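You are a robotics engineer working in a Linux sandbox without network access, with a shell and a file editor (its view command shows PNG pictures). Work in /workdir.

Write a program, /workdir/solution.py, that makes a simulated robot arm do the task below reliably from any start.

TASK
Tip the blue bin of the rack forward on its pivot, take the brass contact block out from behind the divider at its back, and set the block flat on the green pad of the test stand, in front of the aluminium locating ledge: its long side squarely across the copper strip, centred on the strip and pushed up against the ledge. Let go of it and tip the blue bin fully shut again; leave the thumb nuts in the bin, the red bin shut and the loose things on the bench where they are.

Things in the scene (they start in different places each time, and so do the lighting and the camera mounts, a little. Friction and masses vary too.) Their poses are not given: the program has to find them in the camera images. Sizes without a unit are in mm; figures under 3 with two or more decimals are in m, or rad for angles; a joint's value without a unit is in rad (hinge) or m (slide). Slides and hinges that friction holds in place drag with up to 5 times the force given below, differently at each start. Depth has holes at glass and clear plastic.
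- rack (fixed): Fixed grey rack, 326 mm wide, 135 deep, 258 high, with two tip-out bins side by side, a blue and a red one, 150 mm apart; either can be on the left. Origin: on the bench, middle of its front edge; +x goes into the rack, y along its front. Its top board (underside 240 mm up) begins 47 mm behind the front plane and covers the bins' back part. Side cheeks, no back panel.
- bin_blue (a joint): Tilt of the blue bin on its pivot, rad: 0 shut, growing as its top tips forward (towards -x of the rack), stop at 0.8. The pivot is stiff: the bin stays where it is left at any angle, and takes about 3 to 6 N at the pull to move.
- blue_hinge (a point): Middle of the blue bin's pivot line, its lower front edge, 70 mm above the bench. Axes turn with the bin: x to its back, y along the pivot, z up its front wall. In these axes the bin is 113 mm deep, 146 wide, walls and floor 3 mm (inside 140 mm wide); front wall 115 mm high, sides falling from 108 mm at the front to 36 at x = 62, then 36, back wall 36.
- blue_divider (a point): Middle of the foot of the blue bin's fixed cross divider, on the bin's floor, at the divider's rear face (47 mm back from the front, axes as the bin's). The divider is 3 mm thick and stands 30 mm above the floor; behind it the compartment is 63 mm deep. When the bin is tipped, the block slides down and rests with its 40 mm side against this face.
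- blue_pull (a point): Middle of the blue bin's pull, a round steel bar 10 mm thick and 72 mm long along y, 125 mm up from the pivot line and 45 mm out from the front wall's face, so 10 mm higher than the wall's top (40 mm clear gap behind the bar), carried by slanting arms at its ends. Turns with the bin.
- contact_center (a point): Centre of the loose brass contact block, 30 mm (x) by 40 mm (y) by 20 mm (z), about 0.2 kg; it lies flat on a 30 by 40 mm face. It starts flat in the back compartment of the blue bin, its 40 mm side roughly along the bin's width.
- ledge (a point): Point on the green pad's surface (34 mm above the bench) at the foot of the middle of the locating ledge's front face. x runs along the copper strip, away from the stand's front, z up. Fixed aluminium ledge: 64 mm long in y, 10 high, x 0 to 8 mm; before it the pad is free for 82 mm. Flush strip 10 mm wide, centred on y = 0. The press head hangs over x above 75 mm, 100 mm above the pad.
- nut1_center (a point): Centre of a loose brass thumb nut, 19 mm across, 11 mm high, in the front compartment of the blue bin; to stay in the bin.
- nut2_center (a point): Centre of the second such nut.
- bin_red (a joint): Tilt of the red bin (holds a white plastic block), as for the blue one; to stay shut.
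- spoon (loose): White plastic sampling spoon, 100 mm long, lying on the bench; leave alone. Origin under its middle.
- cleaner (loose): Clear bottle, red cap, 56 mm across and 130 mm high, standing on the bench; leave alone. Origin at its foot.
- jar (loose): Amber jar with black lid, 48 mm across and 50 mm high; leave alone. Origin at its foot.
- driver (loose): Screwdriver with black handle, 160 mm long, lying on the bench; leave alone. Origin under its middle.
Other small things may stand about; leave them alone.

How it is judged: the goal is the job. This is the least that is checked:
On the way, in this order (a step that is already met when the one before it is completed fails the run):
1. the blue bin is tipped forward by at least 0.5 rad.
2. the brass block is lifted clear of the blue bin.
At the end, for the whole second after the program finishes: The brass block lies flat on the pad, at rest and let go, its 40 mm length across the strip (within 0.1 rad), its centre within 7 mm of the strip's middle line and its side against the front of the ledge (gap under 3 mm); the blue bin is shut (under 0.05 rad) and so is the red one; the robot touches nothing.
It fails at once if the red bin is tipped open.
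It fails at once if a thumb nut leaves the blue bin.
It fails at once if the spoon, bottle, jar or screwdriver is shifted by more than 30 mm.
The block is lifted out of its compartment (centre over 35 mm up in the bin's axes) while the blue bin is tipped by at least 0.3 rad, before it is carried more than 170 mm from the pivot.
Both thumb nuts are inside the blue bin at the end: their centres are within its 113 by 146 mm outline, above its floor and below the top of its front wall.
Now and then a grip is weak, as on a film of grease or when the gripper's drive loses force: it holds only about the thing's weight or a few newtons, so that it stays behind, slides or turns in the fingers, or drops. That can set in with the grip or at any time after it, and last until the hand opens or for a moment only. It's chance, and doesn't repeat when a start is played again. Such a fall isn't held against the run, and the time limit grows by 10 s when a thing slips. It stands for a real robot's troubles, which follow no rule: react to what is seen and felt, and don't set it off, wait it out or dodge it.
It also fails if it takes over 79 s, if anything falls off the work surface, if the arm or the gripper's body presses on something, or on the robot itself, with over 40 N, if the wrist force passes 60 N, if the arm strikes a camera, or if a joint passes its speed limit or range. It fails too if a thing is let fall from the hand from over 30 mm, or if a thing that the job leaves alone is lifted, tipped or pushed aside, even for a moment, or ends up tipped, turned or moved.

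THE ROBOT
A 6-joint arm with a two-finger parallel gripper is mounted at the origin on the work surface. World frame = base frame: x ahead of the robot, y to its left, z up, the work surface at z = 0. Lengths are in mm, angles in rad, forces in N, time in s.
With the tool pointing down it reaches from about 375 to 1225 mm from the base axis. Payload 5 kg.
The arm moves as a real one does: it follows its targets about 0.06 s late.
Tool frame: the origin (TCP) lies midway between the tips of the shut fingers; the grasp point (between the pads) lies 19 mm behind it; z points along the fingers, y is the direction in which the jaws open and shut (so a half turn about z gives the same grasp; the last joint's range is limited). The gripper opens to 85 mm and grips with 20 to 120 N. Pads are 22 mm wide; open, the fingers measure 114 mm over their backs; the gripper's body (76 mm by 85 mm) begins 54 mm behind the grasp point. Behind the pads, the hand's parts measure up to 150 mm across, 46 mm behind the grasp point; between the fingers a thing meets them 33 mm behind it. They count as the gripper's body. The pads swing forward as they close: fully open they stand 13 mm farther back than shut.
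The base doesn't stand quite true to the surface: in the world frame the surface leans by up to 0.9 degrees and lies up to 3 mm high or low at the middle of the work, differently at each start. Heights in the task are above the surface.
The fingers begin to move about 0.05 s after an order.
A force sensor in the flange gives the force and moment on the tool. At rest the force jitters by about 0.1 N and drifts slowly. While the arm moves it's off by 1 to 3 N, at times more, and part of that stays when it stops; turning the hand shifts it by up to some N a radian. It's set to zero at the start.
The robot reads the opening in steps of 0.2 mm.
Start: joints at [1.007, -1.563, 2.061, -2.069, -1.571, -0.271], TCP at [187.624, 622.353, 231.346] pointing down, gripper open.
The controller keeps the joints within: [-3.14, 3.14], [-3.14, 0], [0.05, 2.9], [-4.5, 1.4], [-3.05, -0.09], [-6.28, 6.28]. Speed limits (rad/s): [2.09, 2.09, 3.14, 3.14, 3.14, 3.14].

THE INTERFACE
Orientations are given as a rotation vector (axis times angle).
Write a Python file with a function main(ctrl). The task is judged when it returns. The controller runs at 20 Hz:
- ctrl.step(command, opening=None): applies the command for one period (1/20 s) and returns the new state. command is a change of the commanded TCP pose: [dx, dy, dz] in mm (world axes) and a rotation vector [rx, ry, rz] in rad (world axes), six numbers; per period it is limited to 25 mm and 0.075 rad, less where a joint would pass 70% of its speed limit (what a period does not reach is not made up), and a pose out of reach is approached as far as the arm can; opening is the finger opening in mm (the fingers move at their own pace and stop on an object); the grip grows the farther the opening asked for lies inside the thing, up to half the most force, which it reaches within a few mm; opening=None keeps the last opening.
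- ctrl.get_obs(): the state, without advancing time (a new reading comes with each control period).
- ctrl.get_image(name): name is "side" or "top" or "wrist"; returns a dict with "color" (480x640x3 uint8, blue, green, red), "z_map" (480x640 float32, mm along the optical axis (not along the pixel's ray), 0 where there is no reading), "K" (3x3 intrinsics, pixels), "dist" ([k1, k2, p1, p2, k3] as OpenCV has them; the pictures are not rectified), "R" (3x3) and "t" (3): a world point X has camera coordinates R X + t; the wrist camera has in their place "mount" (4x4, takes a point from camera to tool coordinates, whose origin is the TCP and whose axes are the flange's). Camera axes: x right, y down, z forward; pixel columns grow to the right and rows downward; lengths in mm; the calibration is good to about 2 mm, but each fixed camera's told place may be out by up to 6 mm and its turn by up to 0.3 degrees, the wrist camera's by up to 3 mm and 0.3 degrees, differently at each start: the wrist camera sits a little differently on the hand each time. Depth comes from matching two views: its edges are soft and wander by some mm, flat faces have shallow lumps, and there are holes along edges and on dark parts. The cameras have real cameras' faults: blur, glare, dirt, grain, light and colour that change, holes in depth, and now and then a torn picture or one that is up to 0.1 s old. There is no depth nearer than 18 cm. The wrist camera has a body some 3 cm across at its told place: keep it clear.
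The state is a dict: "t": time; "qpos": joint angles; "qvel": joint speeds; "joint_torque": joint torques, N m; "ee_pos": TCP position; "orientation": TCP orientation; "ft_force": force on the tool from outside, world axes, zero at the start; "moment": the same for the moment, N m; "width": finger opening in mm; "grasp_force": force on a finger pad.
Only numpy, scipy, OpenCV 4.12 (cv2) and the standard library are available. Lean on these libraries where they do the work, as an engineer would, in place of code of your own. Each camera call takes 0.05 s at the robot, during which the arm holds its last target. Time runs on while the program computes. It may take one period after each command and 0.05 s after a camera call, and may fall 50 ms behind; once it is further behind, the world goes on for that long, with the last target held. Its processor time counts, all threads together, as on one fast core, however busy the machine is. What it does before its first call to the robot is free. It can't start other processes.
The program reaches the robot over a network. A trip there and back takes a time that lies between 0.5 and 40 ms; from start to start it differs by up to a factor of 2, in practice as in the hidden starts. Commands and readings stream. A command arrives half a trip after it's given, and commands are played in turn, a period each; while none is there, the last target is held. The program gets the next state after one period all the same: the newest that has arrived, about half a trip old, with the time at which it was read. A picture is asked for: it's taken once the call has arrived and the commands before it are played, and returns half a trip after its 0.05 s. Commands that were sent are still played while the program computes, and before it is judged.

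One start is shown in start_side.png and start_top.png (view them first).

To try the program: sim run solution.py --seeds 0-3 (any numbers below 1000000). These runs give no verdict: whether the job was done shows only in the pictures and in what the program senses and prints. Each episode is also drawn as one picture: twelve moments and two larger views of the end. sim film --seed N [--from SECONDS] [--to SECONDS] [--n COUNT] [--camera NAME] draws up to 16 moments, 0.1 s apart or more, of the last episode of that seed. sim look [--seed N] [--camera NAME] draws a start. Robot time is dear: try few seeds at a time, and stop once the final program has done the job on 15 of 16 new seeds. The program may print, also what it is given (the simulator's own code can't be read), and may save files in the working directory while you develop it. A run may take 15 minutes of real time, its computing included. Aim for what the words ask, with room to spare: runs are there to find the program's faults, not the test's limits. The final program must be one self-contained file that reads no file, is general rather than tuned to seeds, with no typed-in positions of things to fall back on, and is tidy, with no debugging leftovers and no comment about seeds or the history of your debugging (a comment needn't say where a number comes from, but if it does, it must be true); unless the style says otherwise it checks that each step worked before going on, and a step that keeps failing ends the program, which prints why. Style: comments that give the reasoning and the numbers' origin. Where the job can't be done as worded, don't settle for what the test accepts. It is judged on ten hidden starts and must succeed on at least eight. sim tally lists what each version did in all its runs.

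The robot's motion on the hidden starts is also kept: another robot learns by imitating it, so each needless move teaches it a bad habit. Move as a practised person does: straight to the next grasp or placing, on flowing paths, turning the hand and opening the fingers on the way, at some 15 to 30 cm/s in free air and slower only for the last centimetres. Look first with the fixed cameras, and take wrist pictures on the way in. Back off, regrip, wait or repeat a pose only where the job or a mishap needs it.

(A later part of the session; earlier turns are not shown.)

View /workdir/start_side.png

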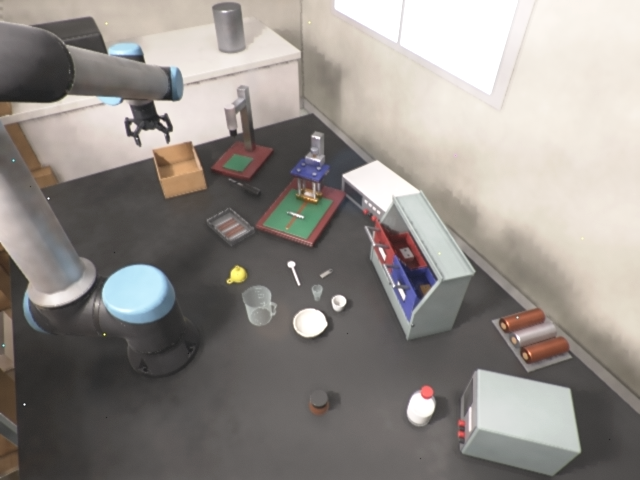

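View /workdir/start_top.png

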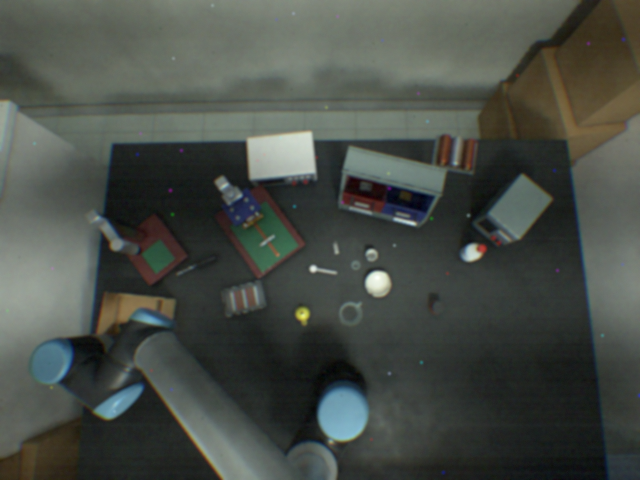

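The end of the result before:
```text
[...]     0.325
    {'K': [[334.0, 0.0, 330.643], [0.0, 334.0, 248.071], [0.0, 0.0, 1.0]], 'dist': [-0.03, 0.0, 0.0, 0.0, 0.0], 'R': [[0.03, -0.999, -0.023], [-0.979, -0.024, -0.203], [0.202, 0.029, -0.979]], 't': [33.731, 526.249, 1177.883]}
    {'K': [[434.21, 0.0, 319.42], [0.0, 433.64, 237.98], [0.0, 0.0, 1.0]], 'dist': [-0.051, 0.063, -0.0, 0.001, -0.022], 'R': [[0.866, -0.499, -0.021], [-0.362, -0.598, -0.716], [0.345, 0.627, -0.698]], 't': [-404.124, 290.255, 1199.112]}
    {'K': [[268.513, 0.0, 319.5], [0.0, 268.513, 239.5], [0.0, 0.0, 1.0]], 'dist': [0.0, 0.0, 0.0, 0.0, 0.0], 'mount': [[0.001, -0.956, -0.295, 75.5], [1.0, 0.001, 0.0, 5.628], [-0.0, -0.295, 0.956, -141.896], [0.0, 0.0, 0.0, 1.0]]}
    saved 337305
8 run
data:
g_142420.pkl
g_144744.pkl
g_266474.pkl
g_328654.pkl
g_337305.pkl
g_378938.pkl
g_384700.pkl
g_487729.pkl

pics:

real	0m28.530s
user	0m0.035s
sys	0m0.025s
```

```bash
cd /workdir; i=0; for k in 266474 487729 142420 384700 378938 328654 144744 337305; do mv data/g_$k.pkl data/s$i.pkl; i=$((i+1)); done
cat > v.py <<'E'
import pickle,cv2,numpy as np
D=[pickle.load(open(f'data/s{i}.pkl','rb')) for i in range(8)]
for n in ['top','side']:
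    ims=[d[n][0]['color'] for d in D]
    cv2.imwrite(f'pics/{n}A.png',np.vstack([np.hstack(ims[0:2]),np.hstack(ims[2:4])]))
    cv2.imwrite(f'pics/{n}B.png',np.vstack([np.hstack(ims[4:6]),np.hstack(ims[6:8])]))
cv2.imwrite('pics/w.png',np.hstack([D[0]['wrist'][0]['color'],D[1]['wrist'][0]['color']]))
E
python3 v.py
```

View /workdir/pics/topA.png

View /workdir/pics/topB.png

View /workdir/pics/sideA.png

View /workdir/pics/sideB.png

View /workdir/pics/w.png

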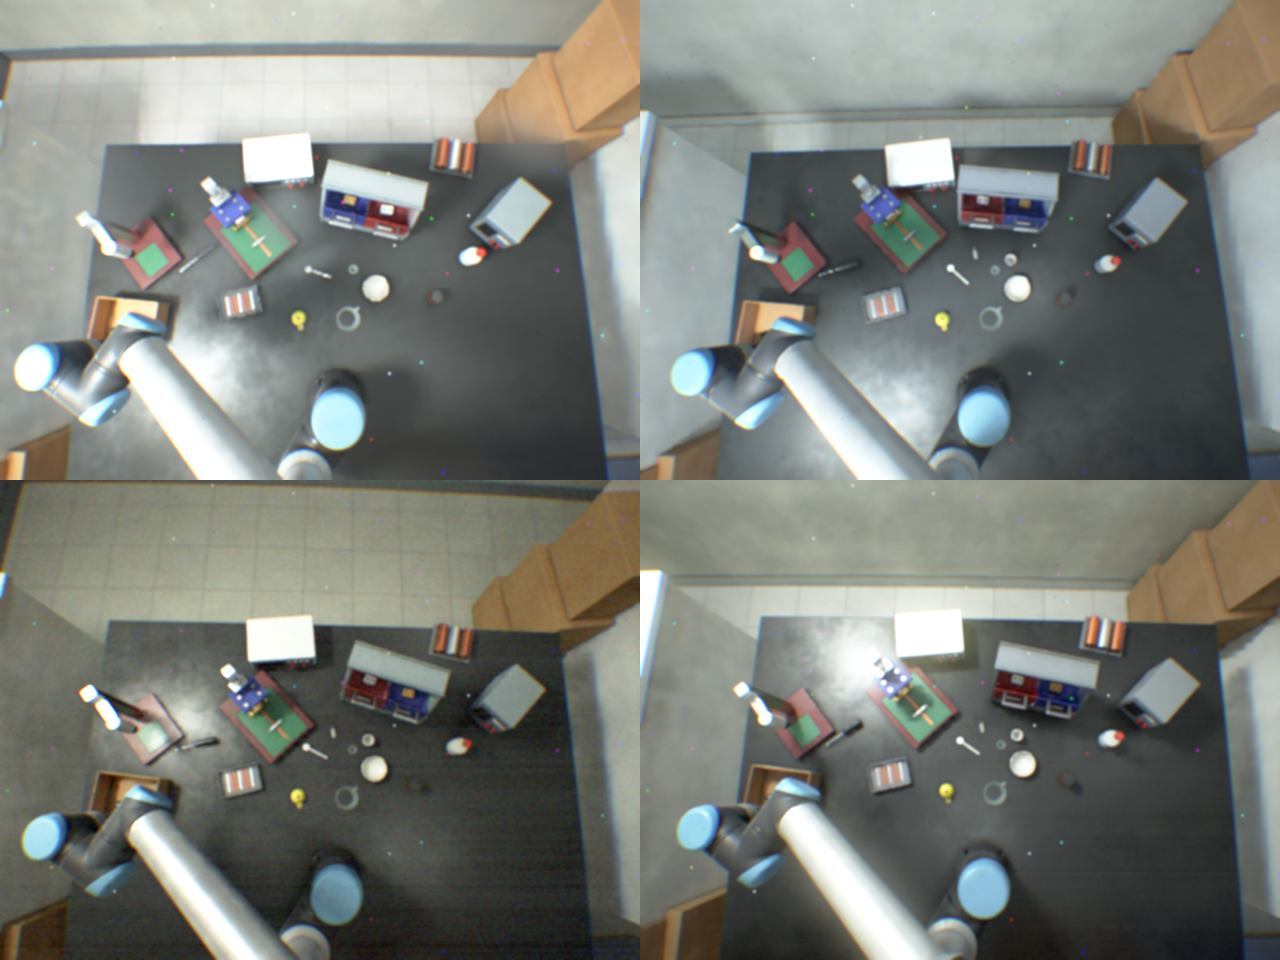

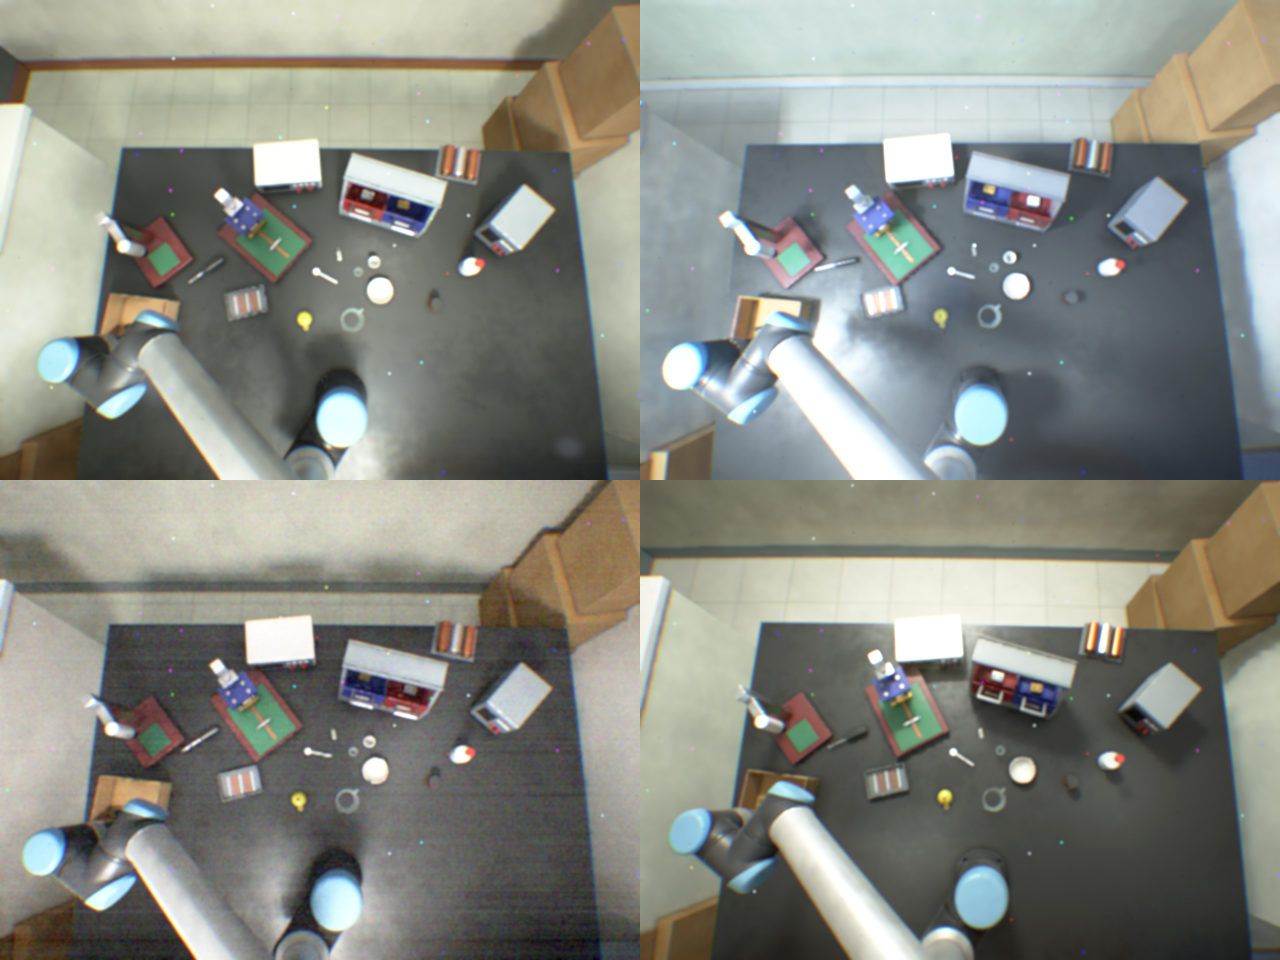

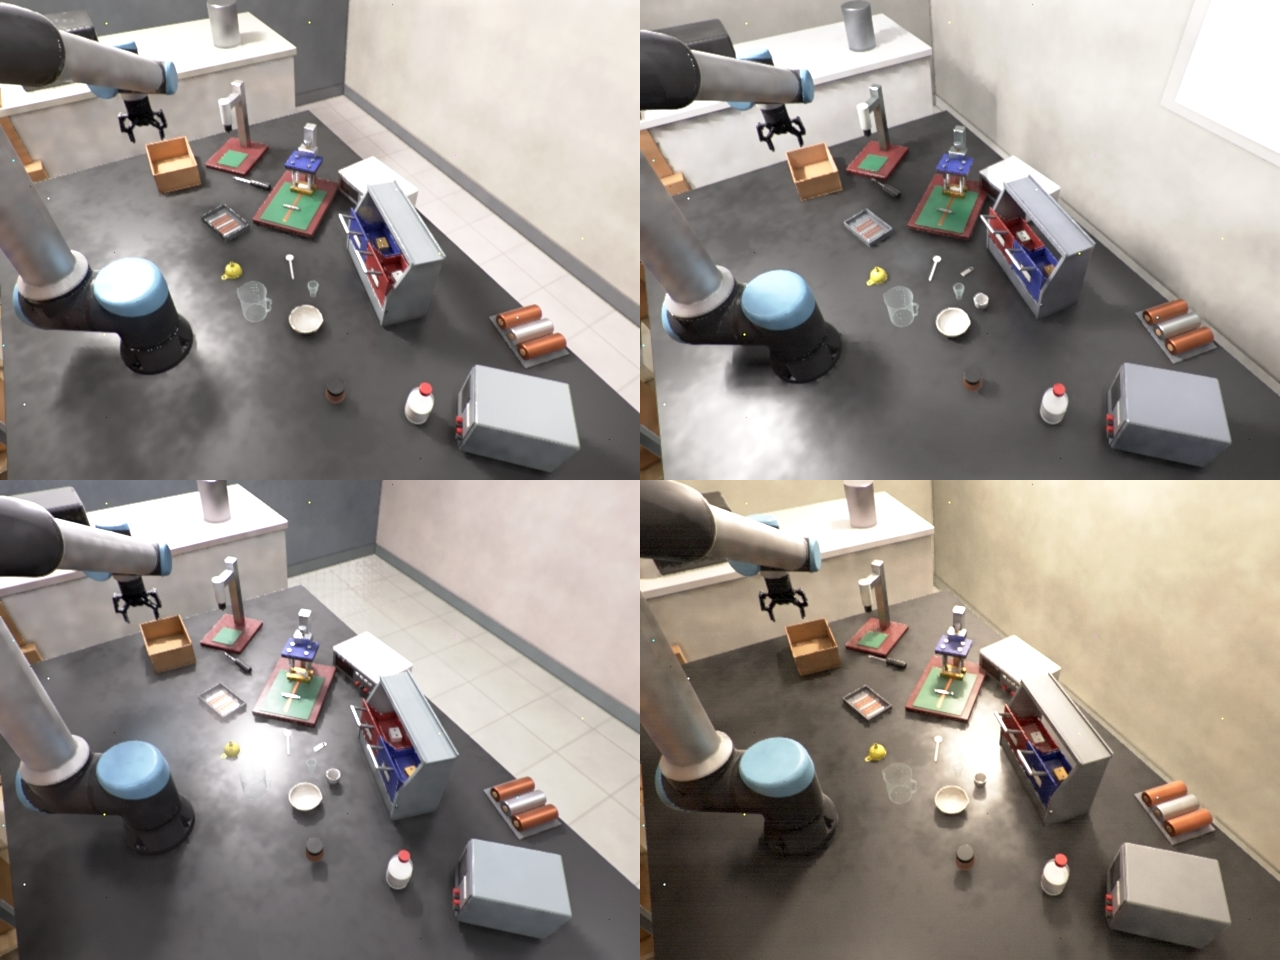

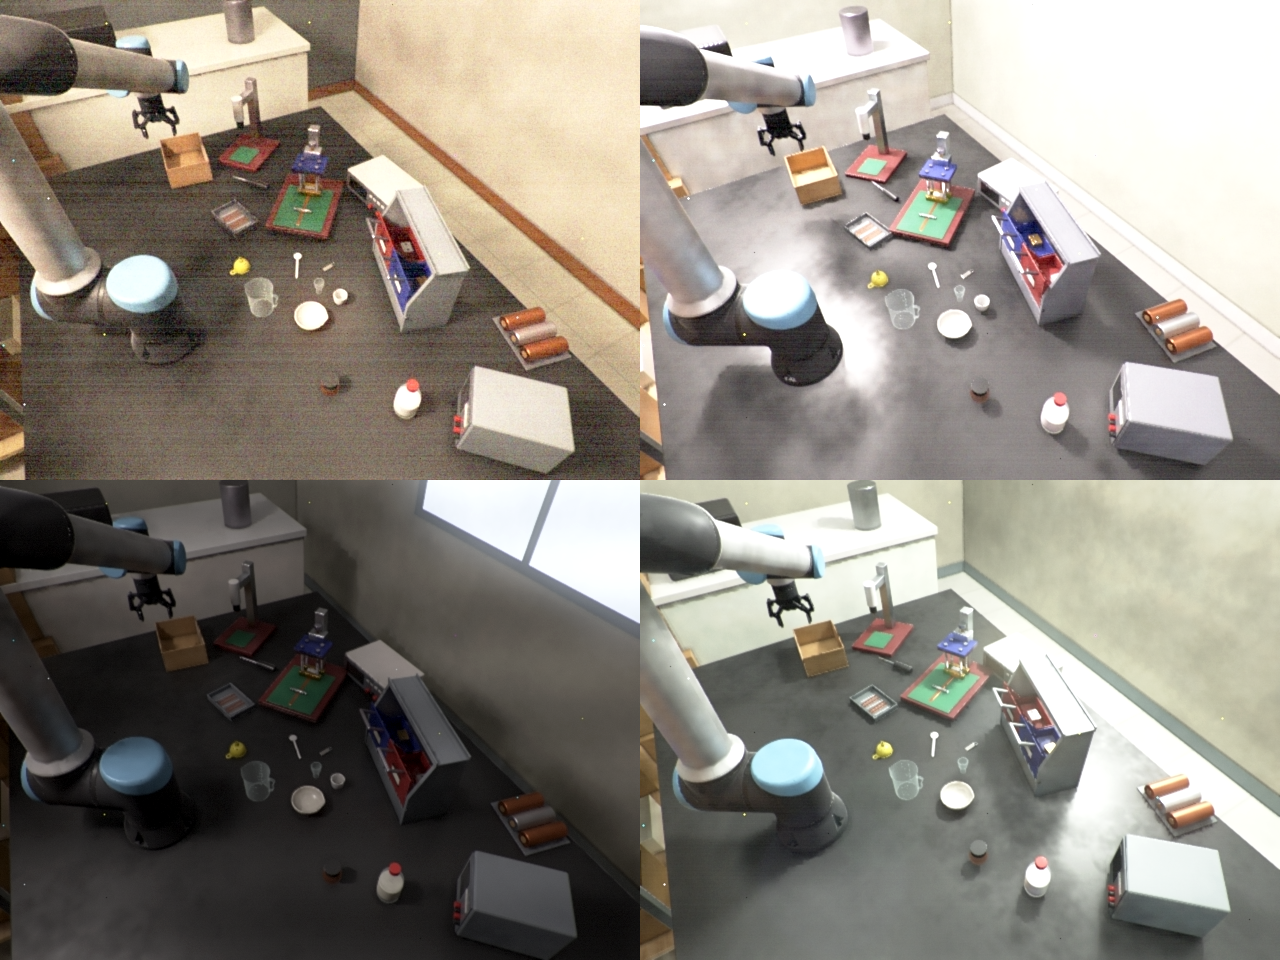

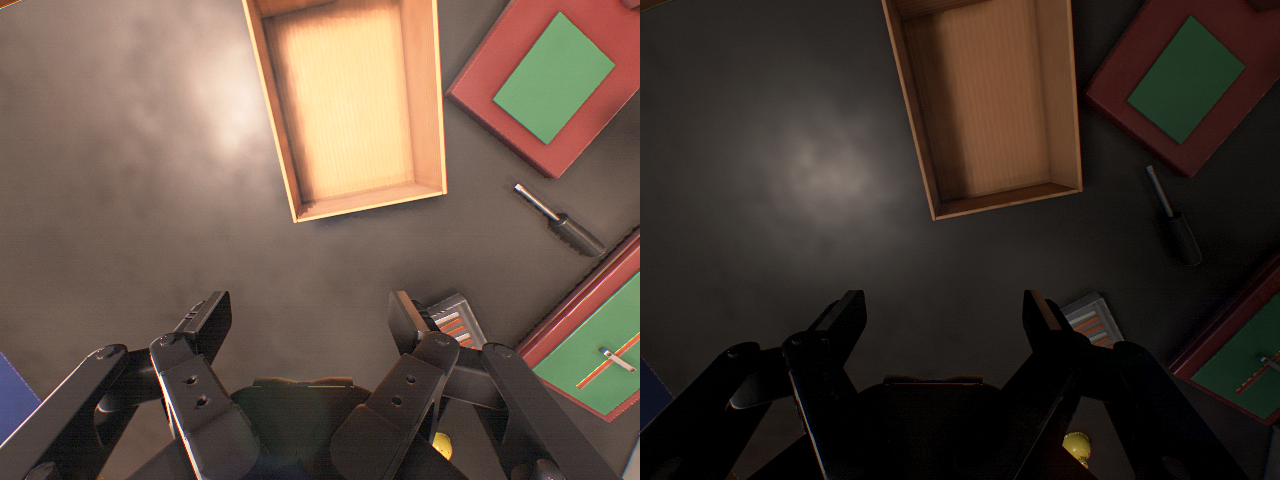

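```bash
cd /workdir; cat > u.py <<'E'
import pickle,cv2,numpy as np
from scipy.spatial.transform import Rotation as Rot
def load(i): return pickle.load(open(f'data/s{i}.pkl','rb'))
def cloud(im,R=None,t=None):
    uv=np.stack(np.meshgrid(np.arange(640.),np.arange(480.)),-1).reshape(-1,1,2)
    n=cv2.undistortPoints(uv,np.array(im['K']),np.array(im['dist'])).reshape(480,640,2)
    z=im['z_map']
    P=np.dstack([n*z[...,None],z])
    R=im['R'] if R is None else R; t=im['t'] if t is None else t
    W=(P-t)@R
    W[z==0]=np.nan
    return W
def splat(P,C,ax,lo,hi,s,order=None):
    w=int((hi[0]-lo[0])*s);h=int((hi[1]-lo[1])*s)
    img=np.full((h,w,3),90,np.uint8)
    ok=np.isfinite(P).all(1); P=P[ok];C=C[ok]
    if order is not None:
        o=np.argsort(P[:,order]);P=P[o];C=C[o]
    for p,c in zip(P,C):
        if lo[0]<p[ax[0]]<hi[0] and lo[1]<p[ax[1]]<hi[1]:
            cv2.circle(img,(int((p[ax[0]]-lo[0])*s),int((hi[1]-p[ax[1]])*s)),1,tuple(int(x) for x in c),-1)
    return img
E
cat > v.py <<'E'
from u import *
rows=[]
for i in [0,6]:
    d=load(i); r=[]
    for n in ['top','side']:
        W=cloud(d[n][0]); h=np.clip(np.nan_to_num(W[...,2],nan=0)/280*255+10,0,255).astype(np.uint8)
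        c=cv2.applyColorMap(h,cv2.COLORMAP_TURBO); c[np.isnan(W[...,2])]=255
        r.append(cv2.resize(c[110:350,180:500],None,fx=2.5,fy=2.5,interpolation=0))
    rows.append(np.hstack(r))
cv2.imwrite('pics/a.png',np.vstack(rows))
rows=[]
for i in [0,7]:
    d=load(i)
    rows.append(np.hstack([cv2.resize(d[n][0]['color'][110:350,180:500],None,fx=2.5,fy=2.5,interpolation=2) for n in ['top','side']]))
cv2.imwrite('pics/b.png',np.vstack(rows))
E
python3 v.py
```

View /workdir/pics/a.png

View /workdir/pics/b.png

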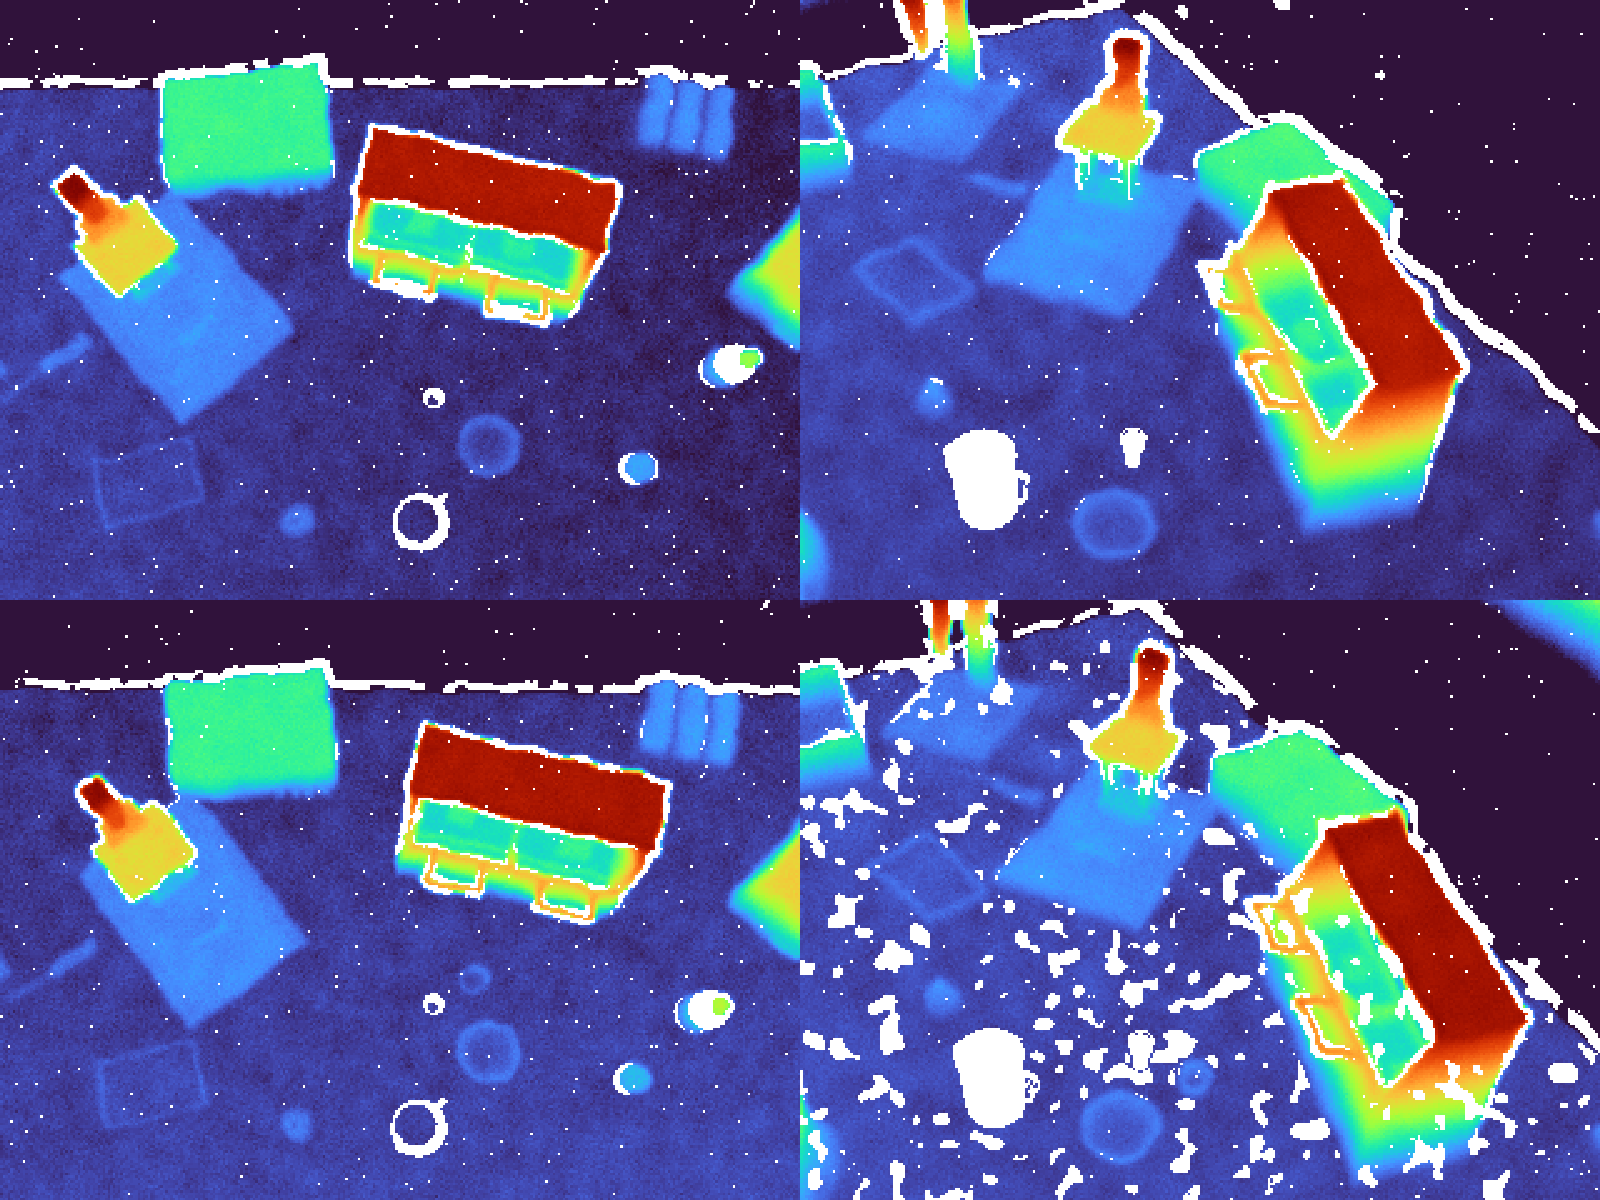

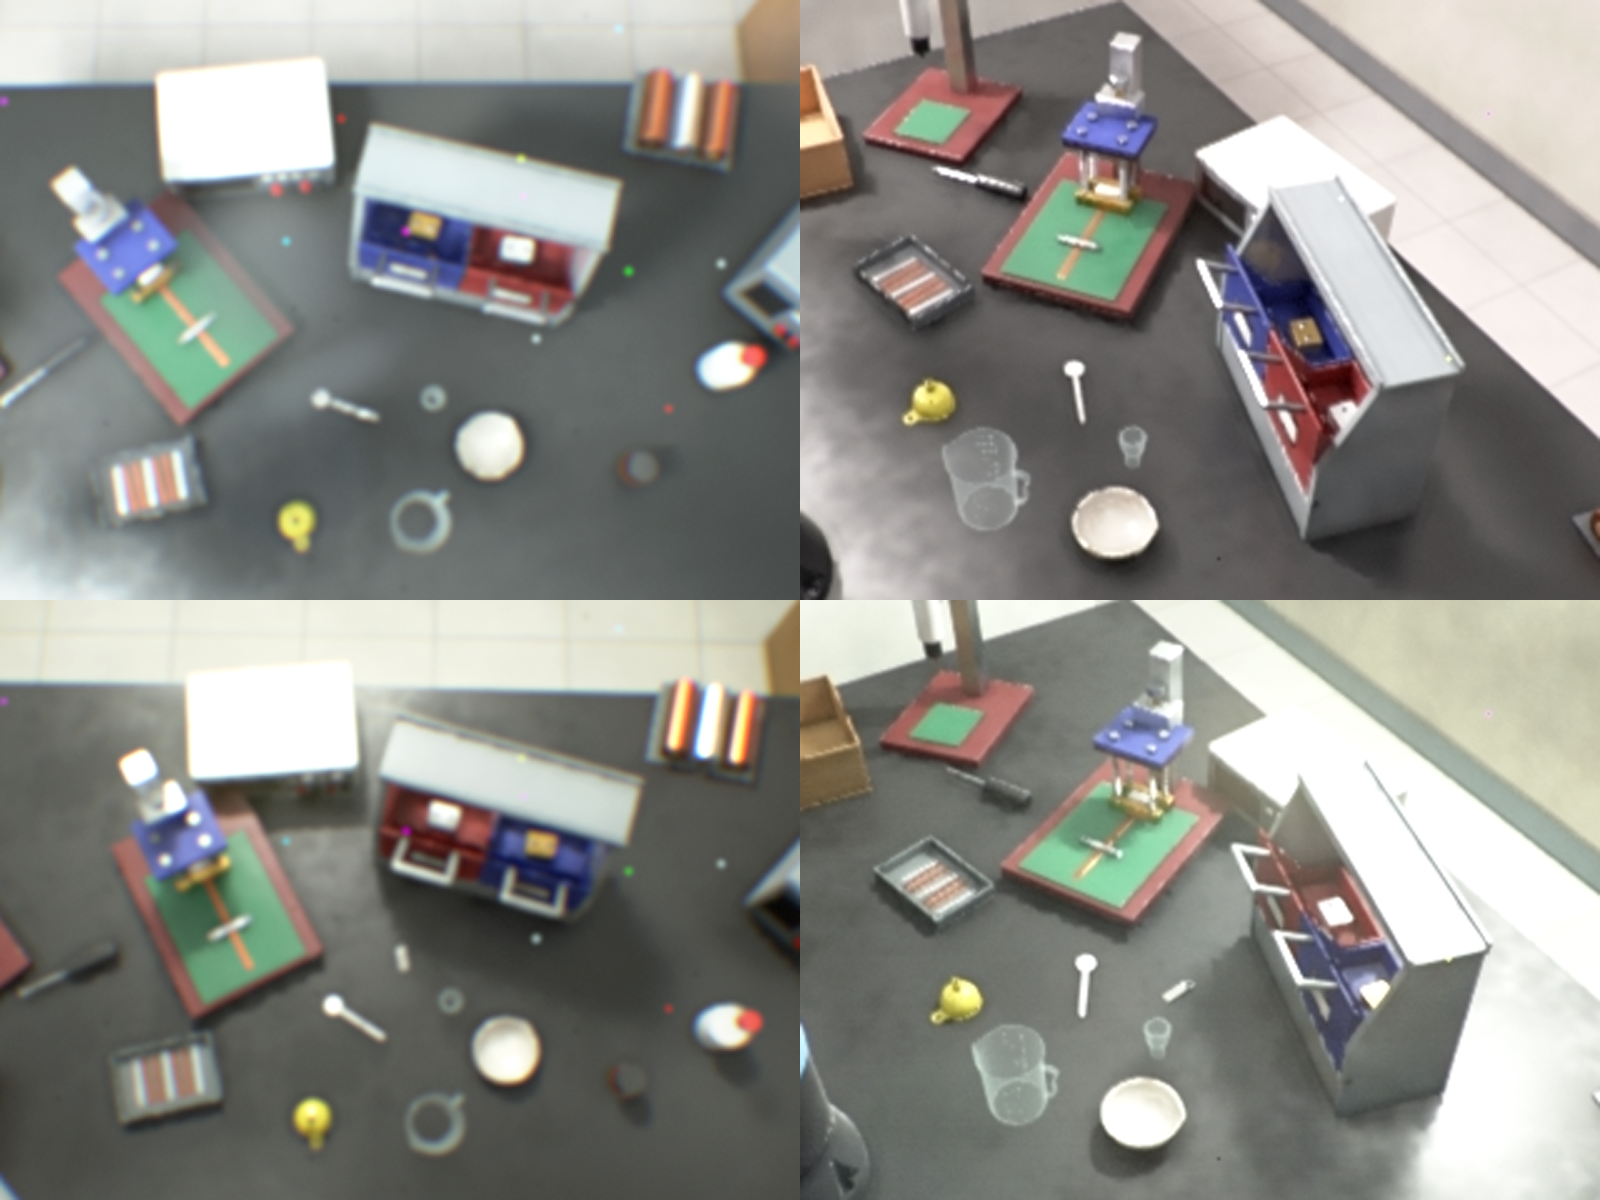

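```bash
cd /workdir; cat > v.py <<'E'
from u import *
def plane(W):
    P=W[::4,::4].reshape(-1,3); P=P[np.isfinite(P).all(1)]
    P=P[(abs(P[:,2])<25)&(np.hypot(P[:,0],P[:,1])<900)]
    A=np.c_[P[:,:2]-[550,0],np.ones(len(P))]; k=np.ones(len(P),bool)
    for tol in (12,6,4,3):
        c=np.linalg.lstsq(A[k],P[k,2],rcond=None)[0]; k=abs(A@c-P[:,2])<tol
    return c
RP=[];SP=[]
for i in range(8):
    d=load(i)
    W=cloud(d['top'][0]); c=plane(W); W2=cloud(d['side'][0]); c2=plane(W2)
    o=d['obs'];T=np.eye(4);T[:3,:3]=Rot.from_rotvec(o['orientation']).as_matrix();T[:3,3]=o['ee_pos'];T=np.linalg.inv(T@d['wrist'][0]['mount'])
    W3=cloud(d['wrist'][0],T[:3,:3],T[:3,3]);c3=plane(W3)
    print(i,*[np.round(x*[57.3,57.3,1],2) for x in(c,c2,c3)])
    H=W[...,2]-(W[...,0]-550)*c[0]-W[...,1]*c[1]-c[2]
    for lo,hi,name in((238,265,'rack'),(20,42,'stand')):
        m=((H>lo)&(H<hi)).astype(np.uint8); m=cv2.morphologyEx(m,cv2.MORPH_OPEN,np.ones((3,3)))
        n,l,st,_=cv2.connectedComponentsWithStats(m)
        for k in range(1,n):
            if st[k,4]>600:
                r=cv2.minAreaRect(W[l==k][:,:2].astype(np.float32)); print('  ',name,st[k,4],np.round(r[0]),np.round(r[1]),round(r[2],1),np.round(np.median(H[l==k]),1))
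ims=[]
for i in range(8):
    im=load(i)['wrist'][0]; g=(im['color']/255.)**.5*255
    g=cv2.resize(g[270:400,130:480].astype(np.uint8),None,fx=2.5,fy=2.5,interpolation=2)
    M=np.linalg.inv(im['mount'])
    for X in [(11,42.66,-13),(-11,42.66,-13),(11,-42.66,-13),(-11,-42.66,-13),(11,42.66,-50.5),(11,-42.66,-50.5)]:
        p=im['K']@(M@[*X,1])[:3];p=p[:2]/p[2]
        cv2.circle(g,(int((p[0]-130+.5)*2.5),int((p[1]-270+.5)*2.5)),2,(0,0,255),-1)
    ims.append(g)
cv2.imwrite('pics/a.png',np.vstack([np.hstack(ims[i:i+2]) for i in range(0,8,2)]))
E
python3 v.py
```

View /workdir/pics/a.png

```text
0 [-0.03  0.56  1.27] [-0.29  0.64  4.95] [ 0.03  0.77 -0.1 ]
   rack 1574 [ 1263. -1092.] [355. 137.] 3.3 248.3
   rack 2558 [ 699. -121.] [322.  98.] 75.3 250.8
   rack 637 [44. -3.] [140.  62.] 73.9 260.2
   stand 746 [ 739. 1254.] [ 23. 618.] 89.6 30.7
   stand 3412 [604. 326.] [301. 227.] 39.8 32.4
1 [-0.8   0.25 -4.06] [-0.83 -0.05 -4.41] [-0.5   0.19 -2.18]
   rack 2451 [ 1273. -1063.] [167. 385.] 79.1 249.2
   rack 2420 [709. -85.] [322.  97.] 83.4 250.4
   rack 1092 [24. -1.] [145.  87.] 66.9 260.0
   stand 3200 [624. 311.] [305. 227.] 42.8 32.7
2 [0.32 0.63 9.06] [ 0.43  0.75 -5.61] [ 0.57  0.85 -1.29]
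   rack 2089 [ 1284. -1059.] [159. 404.] 78.7 247.3
   rack 2397 [ 698. -193.] [320.  96.] 72.8 249.2
   stand 3258 [583. 271.] [301. 222.] 44.3 32.5
3 [0.82 0.06 2.17] [ 0.91 -0.02 -4.87] [ 0.99  0.5  -2.31]
   rack 2530 [ 684. -196.] [323.  95.] 78.5 250.0
   stand 819 [1596.  243.] [828.  22.] 89.7 31.2
   stand 3192 [612. 283.] [301. 223.] 44.0 32.6
   stand 638 [485. 688.] [127. 113.] 36.0 24.6
4 [-0.6  -0.15 -3.76] [-0.6   0.04  2.98] [-0.3   0.07 -0.42]
   rack 1232 [ 1298. -1049.] [114. 363.] 78.7 248.2
   rack 2350 [ 729. -167.] [322.  97.] 72.4 250.4
   rack 1458 [ 7. -3.] [148. 117.] 57.7 259.8
   stand 1047 [ 406. 1251.] [ 22. 853.] 89.4 31.6
   stand 3226 [582. 301.] [304. 226.] 50.0 32.2
5 [-0.04  0.79 -9.56] [0.03 0.92 4.65] [ 0.33  1.04 -2.81]
   rack 2222 [ 1279. -1076.] [153. 391.] 77.7 249.7
   rack 2451 [ 723. -133.] [323.  97.] 75.8 251.0
   stand 639 [ 756. 1254.] [603.  28.] 0.2 31.0
   stand 3378 [571. 320.] [301. 229.] 40.5 32.5
6 [-0.58 -0.08  5.47] [-0.41  0.11  8.65] [-0.44  0.38  3.09]
   rack 1243 [ 1288. -1060.] [101. 327.] 88.8 248.5
   rack 2608 [ 712. -184.] [322.  97.] 76.5 249.2
   rack 1486 [16. -4.] [145. 110.] 78.1 258.3
   stand 3345 [592. 307.] [305. 222.] 37.3 32.7
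7 [0.6  0.67 1.02] [0.42 0.7  3.36] [0.69 0.81 3.97]
   rack 607 [ 1340. -1037.] [ 71. 241.] 80.6 248.0
   rack 2486 [ 709. -123.] [321.  96.] 74.3 250.1
   stand 875 [ 644. 1245.] [ 26. 777.] 89.9 31.3
   stand 3304 [599. 298.] [305. 224.] 29.0 32.6
```

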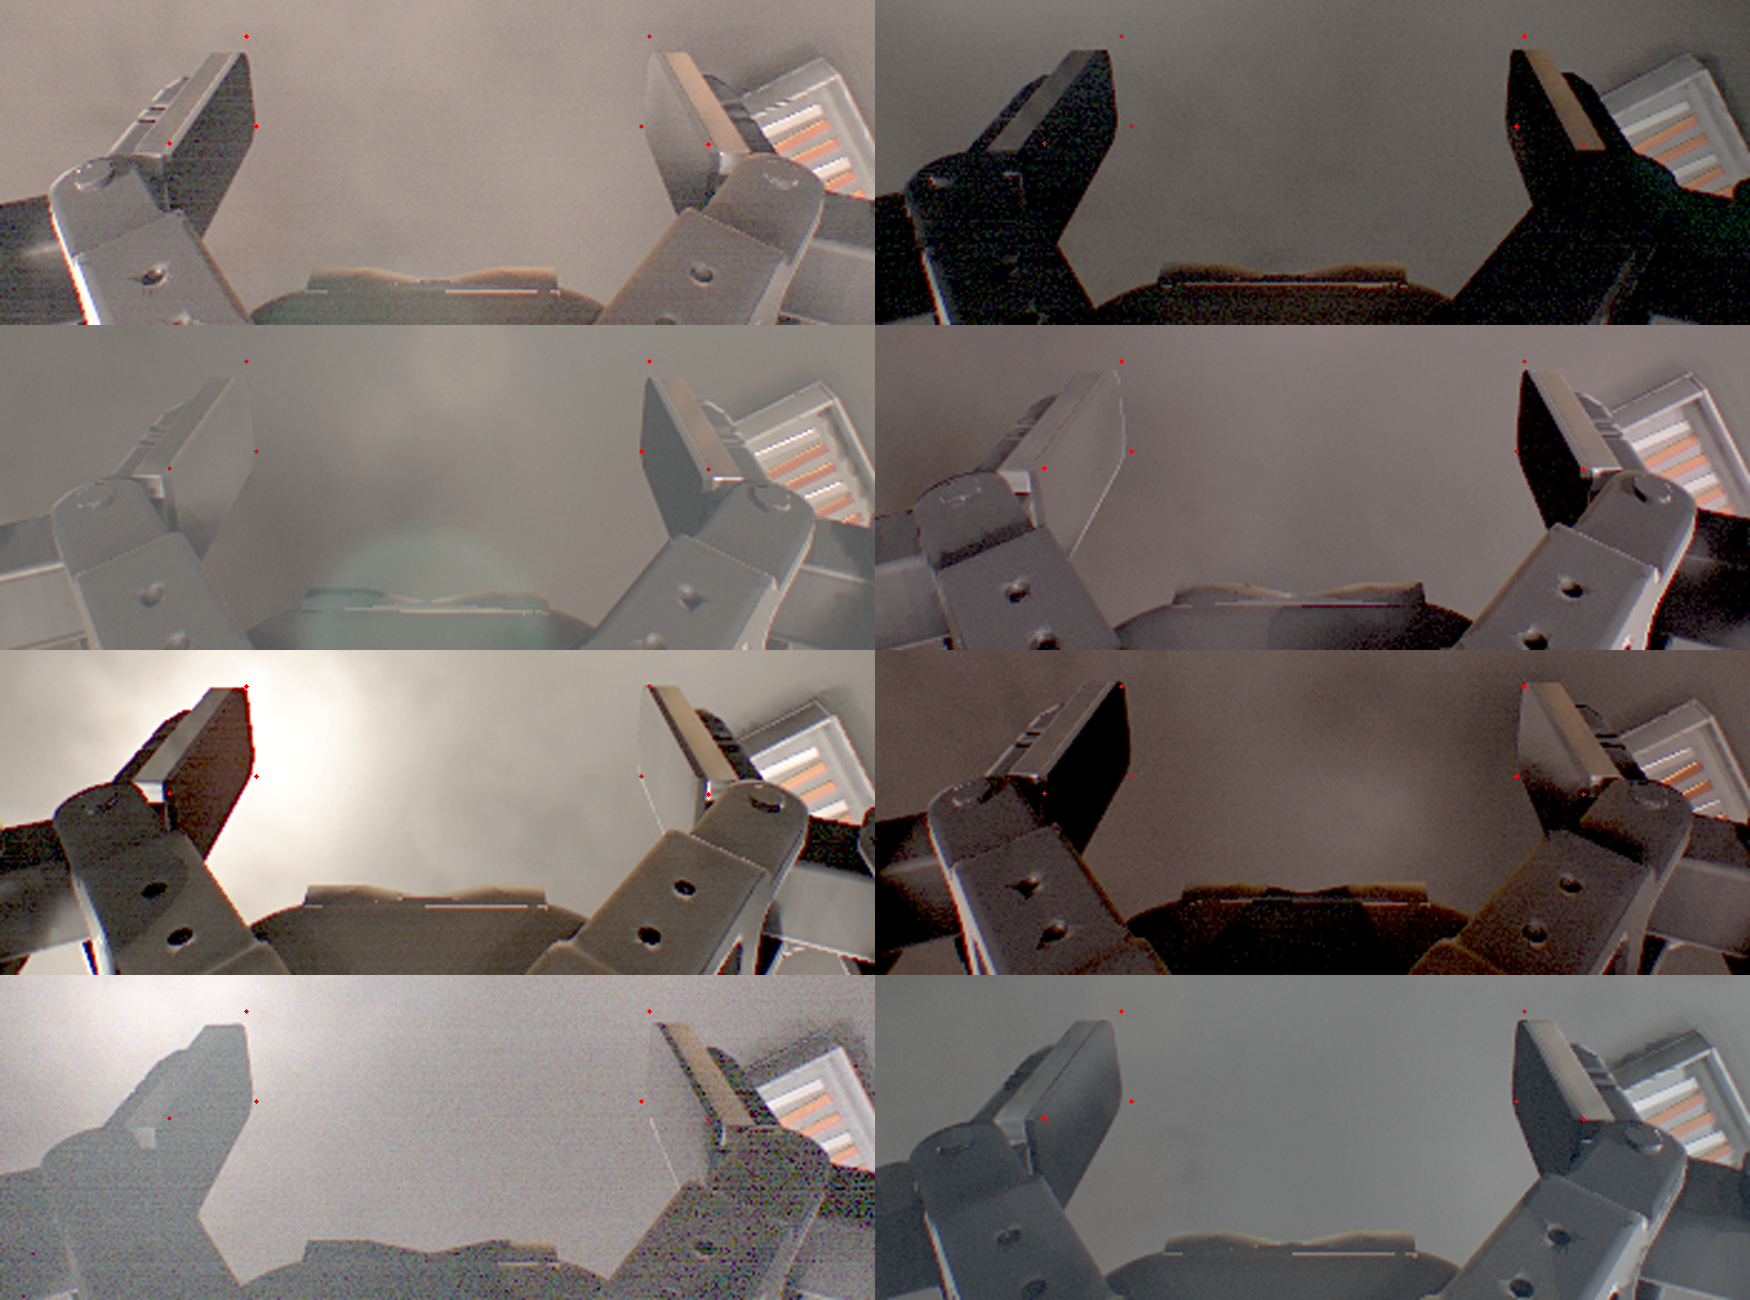

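```bash
cd /workdir; cat > kin.py <<'E'
import numpy as np
from scipy.spatial.transform import Rotation as Rot
from scipy.optimize import least_squares
d=[180.7,0,0,174.15,119.85,116.55];a=[0,-612.7,-571.55,0,0,0];al=[np.pi/2,0,0,np.pi/2,-np.pi/2,0]
def fk(q,all=False):
    T=np.diag([-1.,-1,1,1]);out=[]
    for i in range(6):
        c,s,ca,sa=np.cos(q[i]),np.sin(q[i]),np.cos(al[i]),np.sin(al[i])
        T=T@np.array([[c,-s*ca,s*sa,a[i]*c],[s,c*ca,-c*sa,a[i]*s],[0,sa,ca,d[i]],[0,0,0,1]]);out.append(T[:3,3])
    return out if all else T
q0=np.array([1.007,-1.5633,2.0612,-2.0688,-1.5708,-.271])
T0=np.eye(4);T0[:3,:3]=Rot.from_rotvec([-2.5217,-1.8736,0]).as_matrix();T0[:3,3]=[187.62,622.35,231.35]
X=np.linalg.inv(fk(q0))@T0
def ik(T,q):
    def f(q):
        E=fk(q)@X
        return np.r_[E[:3,3]-T[:3,3],300*Rot.from_matrix(E[:3,:3]@T[:3,:3].T).as_rotvec()]
    return least_squares(f,q).x
if __name__=='__main__':
    print(X.round(2))
    for rx,ry,yaw in[(590,-150,-.2),(560,-30,-.1),(640,-250,-.3)]:
      for th,bx in[(0,-29),(.4,-29),(.78,-29),(.78,-70)]:
        R=Rot.from_euler('ZY',[yaw,-th]);T=np.eye(4)
        T[:3,3]=np.array([rx,ry,70])+R.apply([bx,0,112]);T[:3,:3]=R.as_matrix()@np.diag([-1,1,-1])
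        q=ik(T,q0+[-1.4,0,0,0,0,-3]);print(rx,th,bx,q.round(2),[p.round().tolist() for p in fk(q,True)[1:]])
E
python3 kin.py
```

```text
[[-0.0000e+00  1.0000e+00 -0.0000e+00  5.0000e-02]
 [-1.0000e+00 -0.0000e+00  0.0000e+00  3.6000e-01]
 [ 0.0000e+00  0.0000e+00  1.0000e+00  1.7253e+02]
 [ 0.0000e+00  0.0000e+00  0.0000e+00  1.0000e+00]]
590 0 -29 [-0.56 -1.64  2.23 -2.17 -1.57 -3.5 ] [[-34.0, 21.0, 792.0], [367.0, -229.0, 471.0], [459.0, -81.0, 471.0], [561.0, -144.0, 471.0], [561.0, -144.0, 355.0]]
590 0.4 -29 [-0.69 -1.8   2.56 -2.68 -1.39 -3.6 ] [[-108.0, 90.0, 777.0], [213.0, -176.0, 386.0], [324.0, -42.0, 386.0], [410.0, -114.0, 428.0], [455.0, -123.0, 321.0]]
590 0.78 -29 [-0.9  -1.67  2.85 -3.4  -1.1  -3.68] [[-39.0, 49.0, 790.0], [97.0, -123.0, 262.0], [234.0, -15.0, 262.0], [293.0, -90.0, 335.0], [373.0, -106.0, 252.0]]
590 0.78 -70 [-0.99 -1.59  2.93 -3.52 -1.05 -3.76] [[-7.0, 11.0, 793.0], [65.0, -98.0, 237.0], [210.0, -2.0, 237.0], [265.0, -84.0, 306.0], [345.0, -100.0, 223.0]]
560 0 -29 [-0.38 -1.73  2.31 -2.15 -1.57 -3.43] [[-88.0, 36.0, 786.0], [354.0, -144.0, 471.0], [420.0, 18.0, 471.0], [531.0, -27.0, 471.0], [531.0, -27.0, 355.0]]
560 0.4 -29 [-0.51 -1.92  2.63 -2.65 -1.41 -3.52] [[-184.0, 103.0, 756.0], [195.0, -109.0, 385.0], [280.0, 43.0, 385.0], [378.0, -12.0, 428.0], [423.0, -16.0, 321.0]]
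560 0.78 -29 [-0.74 -1.82  2.94 -3.36 -1.14 -3.63] [[-113.0, 102.0, 774.0], [72.0, -65.0, 260.0], [189.0, 63.0, 260.0], [259.0, 0.0, 335.0], [340.0, -8.0, 252.0]]
560 0.78 -70 [-0.85 -1.75  3.03 -3.48 -1.07 -3.72] [[-72.0, 81.0, 784.0], [35.0, -39.0, 235.0], [165.0, 76.0, 235.0], [230.0, 3.0, 306.0], [311.0, -5.0, 223.0]]
640 0 -29 [-0.64 -1.5   2.1  -2.17 -1.57 -3.49] [[33.0, -25.0, 792.0], [412.0, -309.0, 471.0], [516.0, -169.0, 471.0], [612.0, -241.0, 471.0], [612.0, -241.0, 355.0]]
640 0.4 -29 [-0.75 -1.64  2.43 -2.73 -1.4  -3.56] [[-29.0, 27.0, 792.0], [264.0, -247.0, 385.0], [383.0, -119.0, 385.0], [465.0, -196.0, 428.0], [508.0, -209.0, 321.0]]
640 0.78 -29 [-0.9  -1.5   2.7  -3.46 -1.16 -3.59] [[28.0, -35.0, 792.0], [157.0, -196.0, 259.0], [293.0, -88.0, 259.0], [351.0, -161.0, 335.0], [429.0, -185.0, 252.0]]
640 0.78 -70 [-0.95 -1.43  2.77 -3.57 -1.13 -3.64] [[49.0, -69.0, 788.0], [126.0, -177.0, 232.0], [268.0, -75.0, 232.0], [323.0, -152.0, 306.0], [401.0, -176.0, 223.0]]
```

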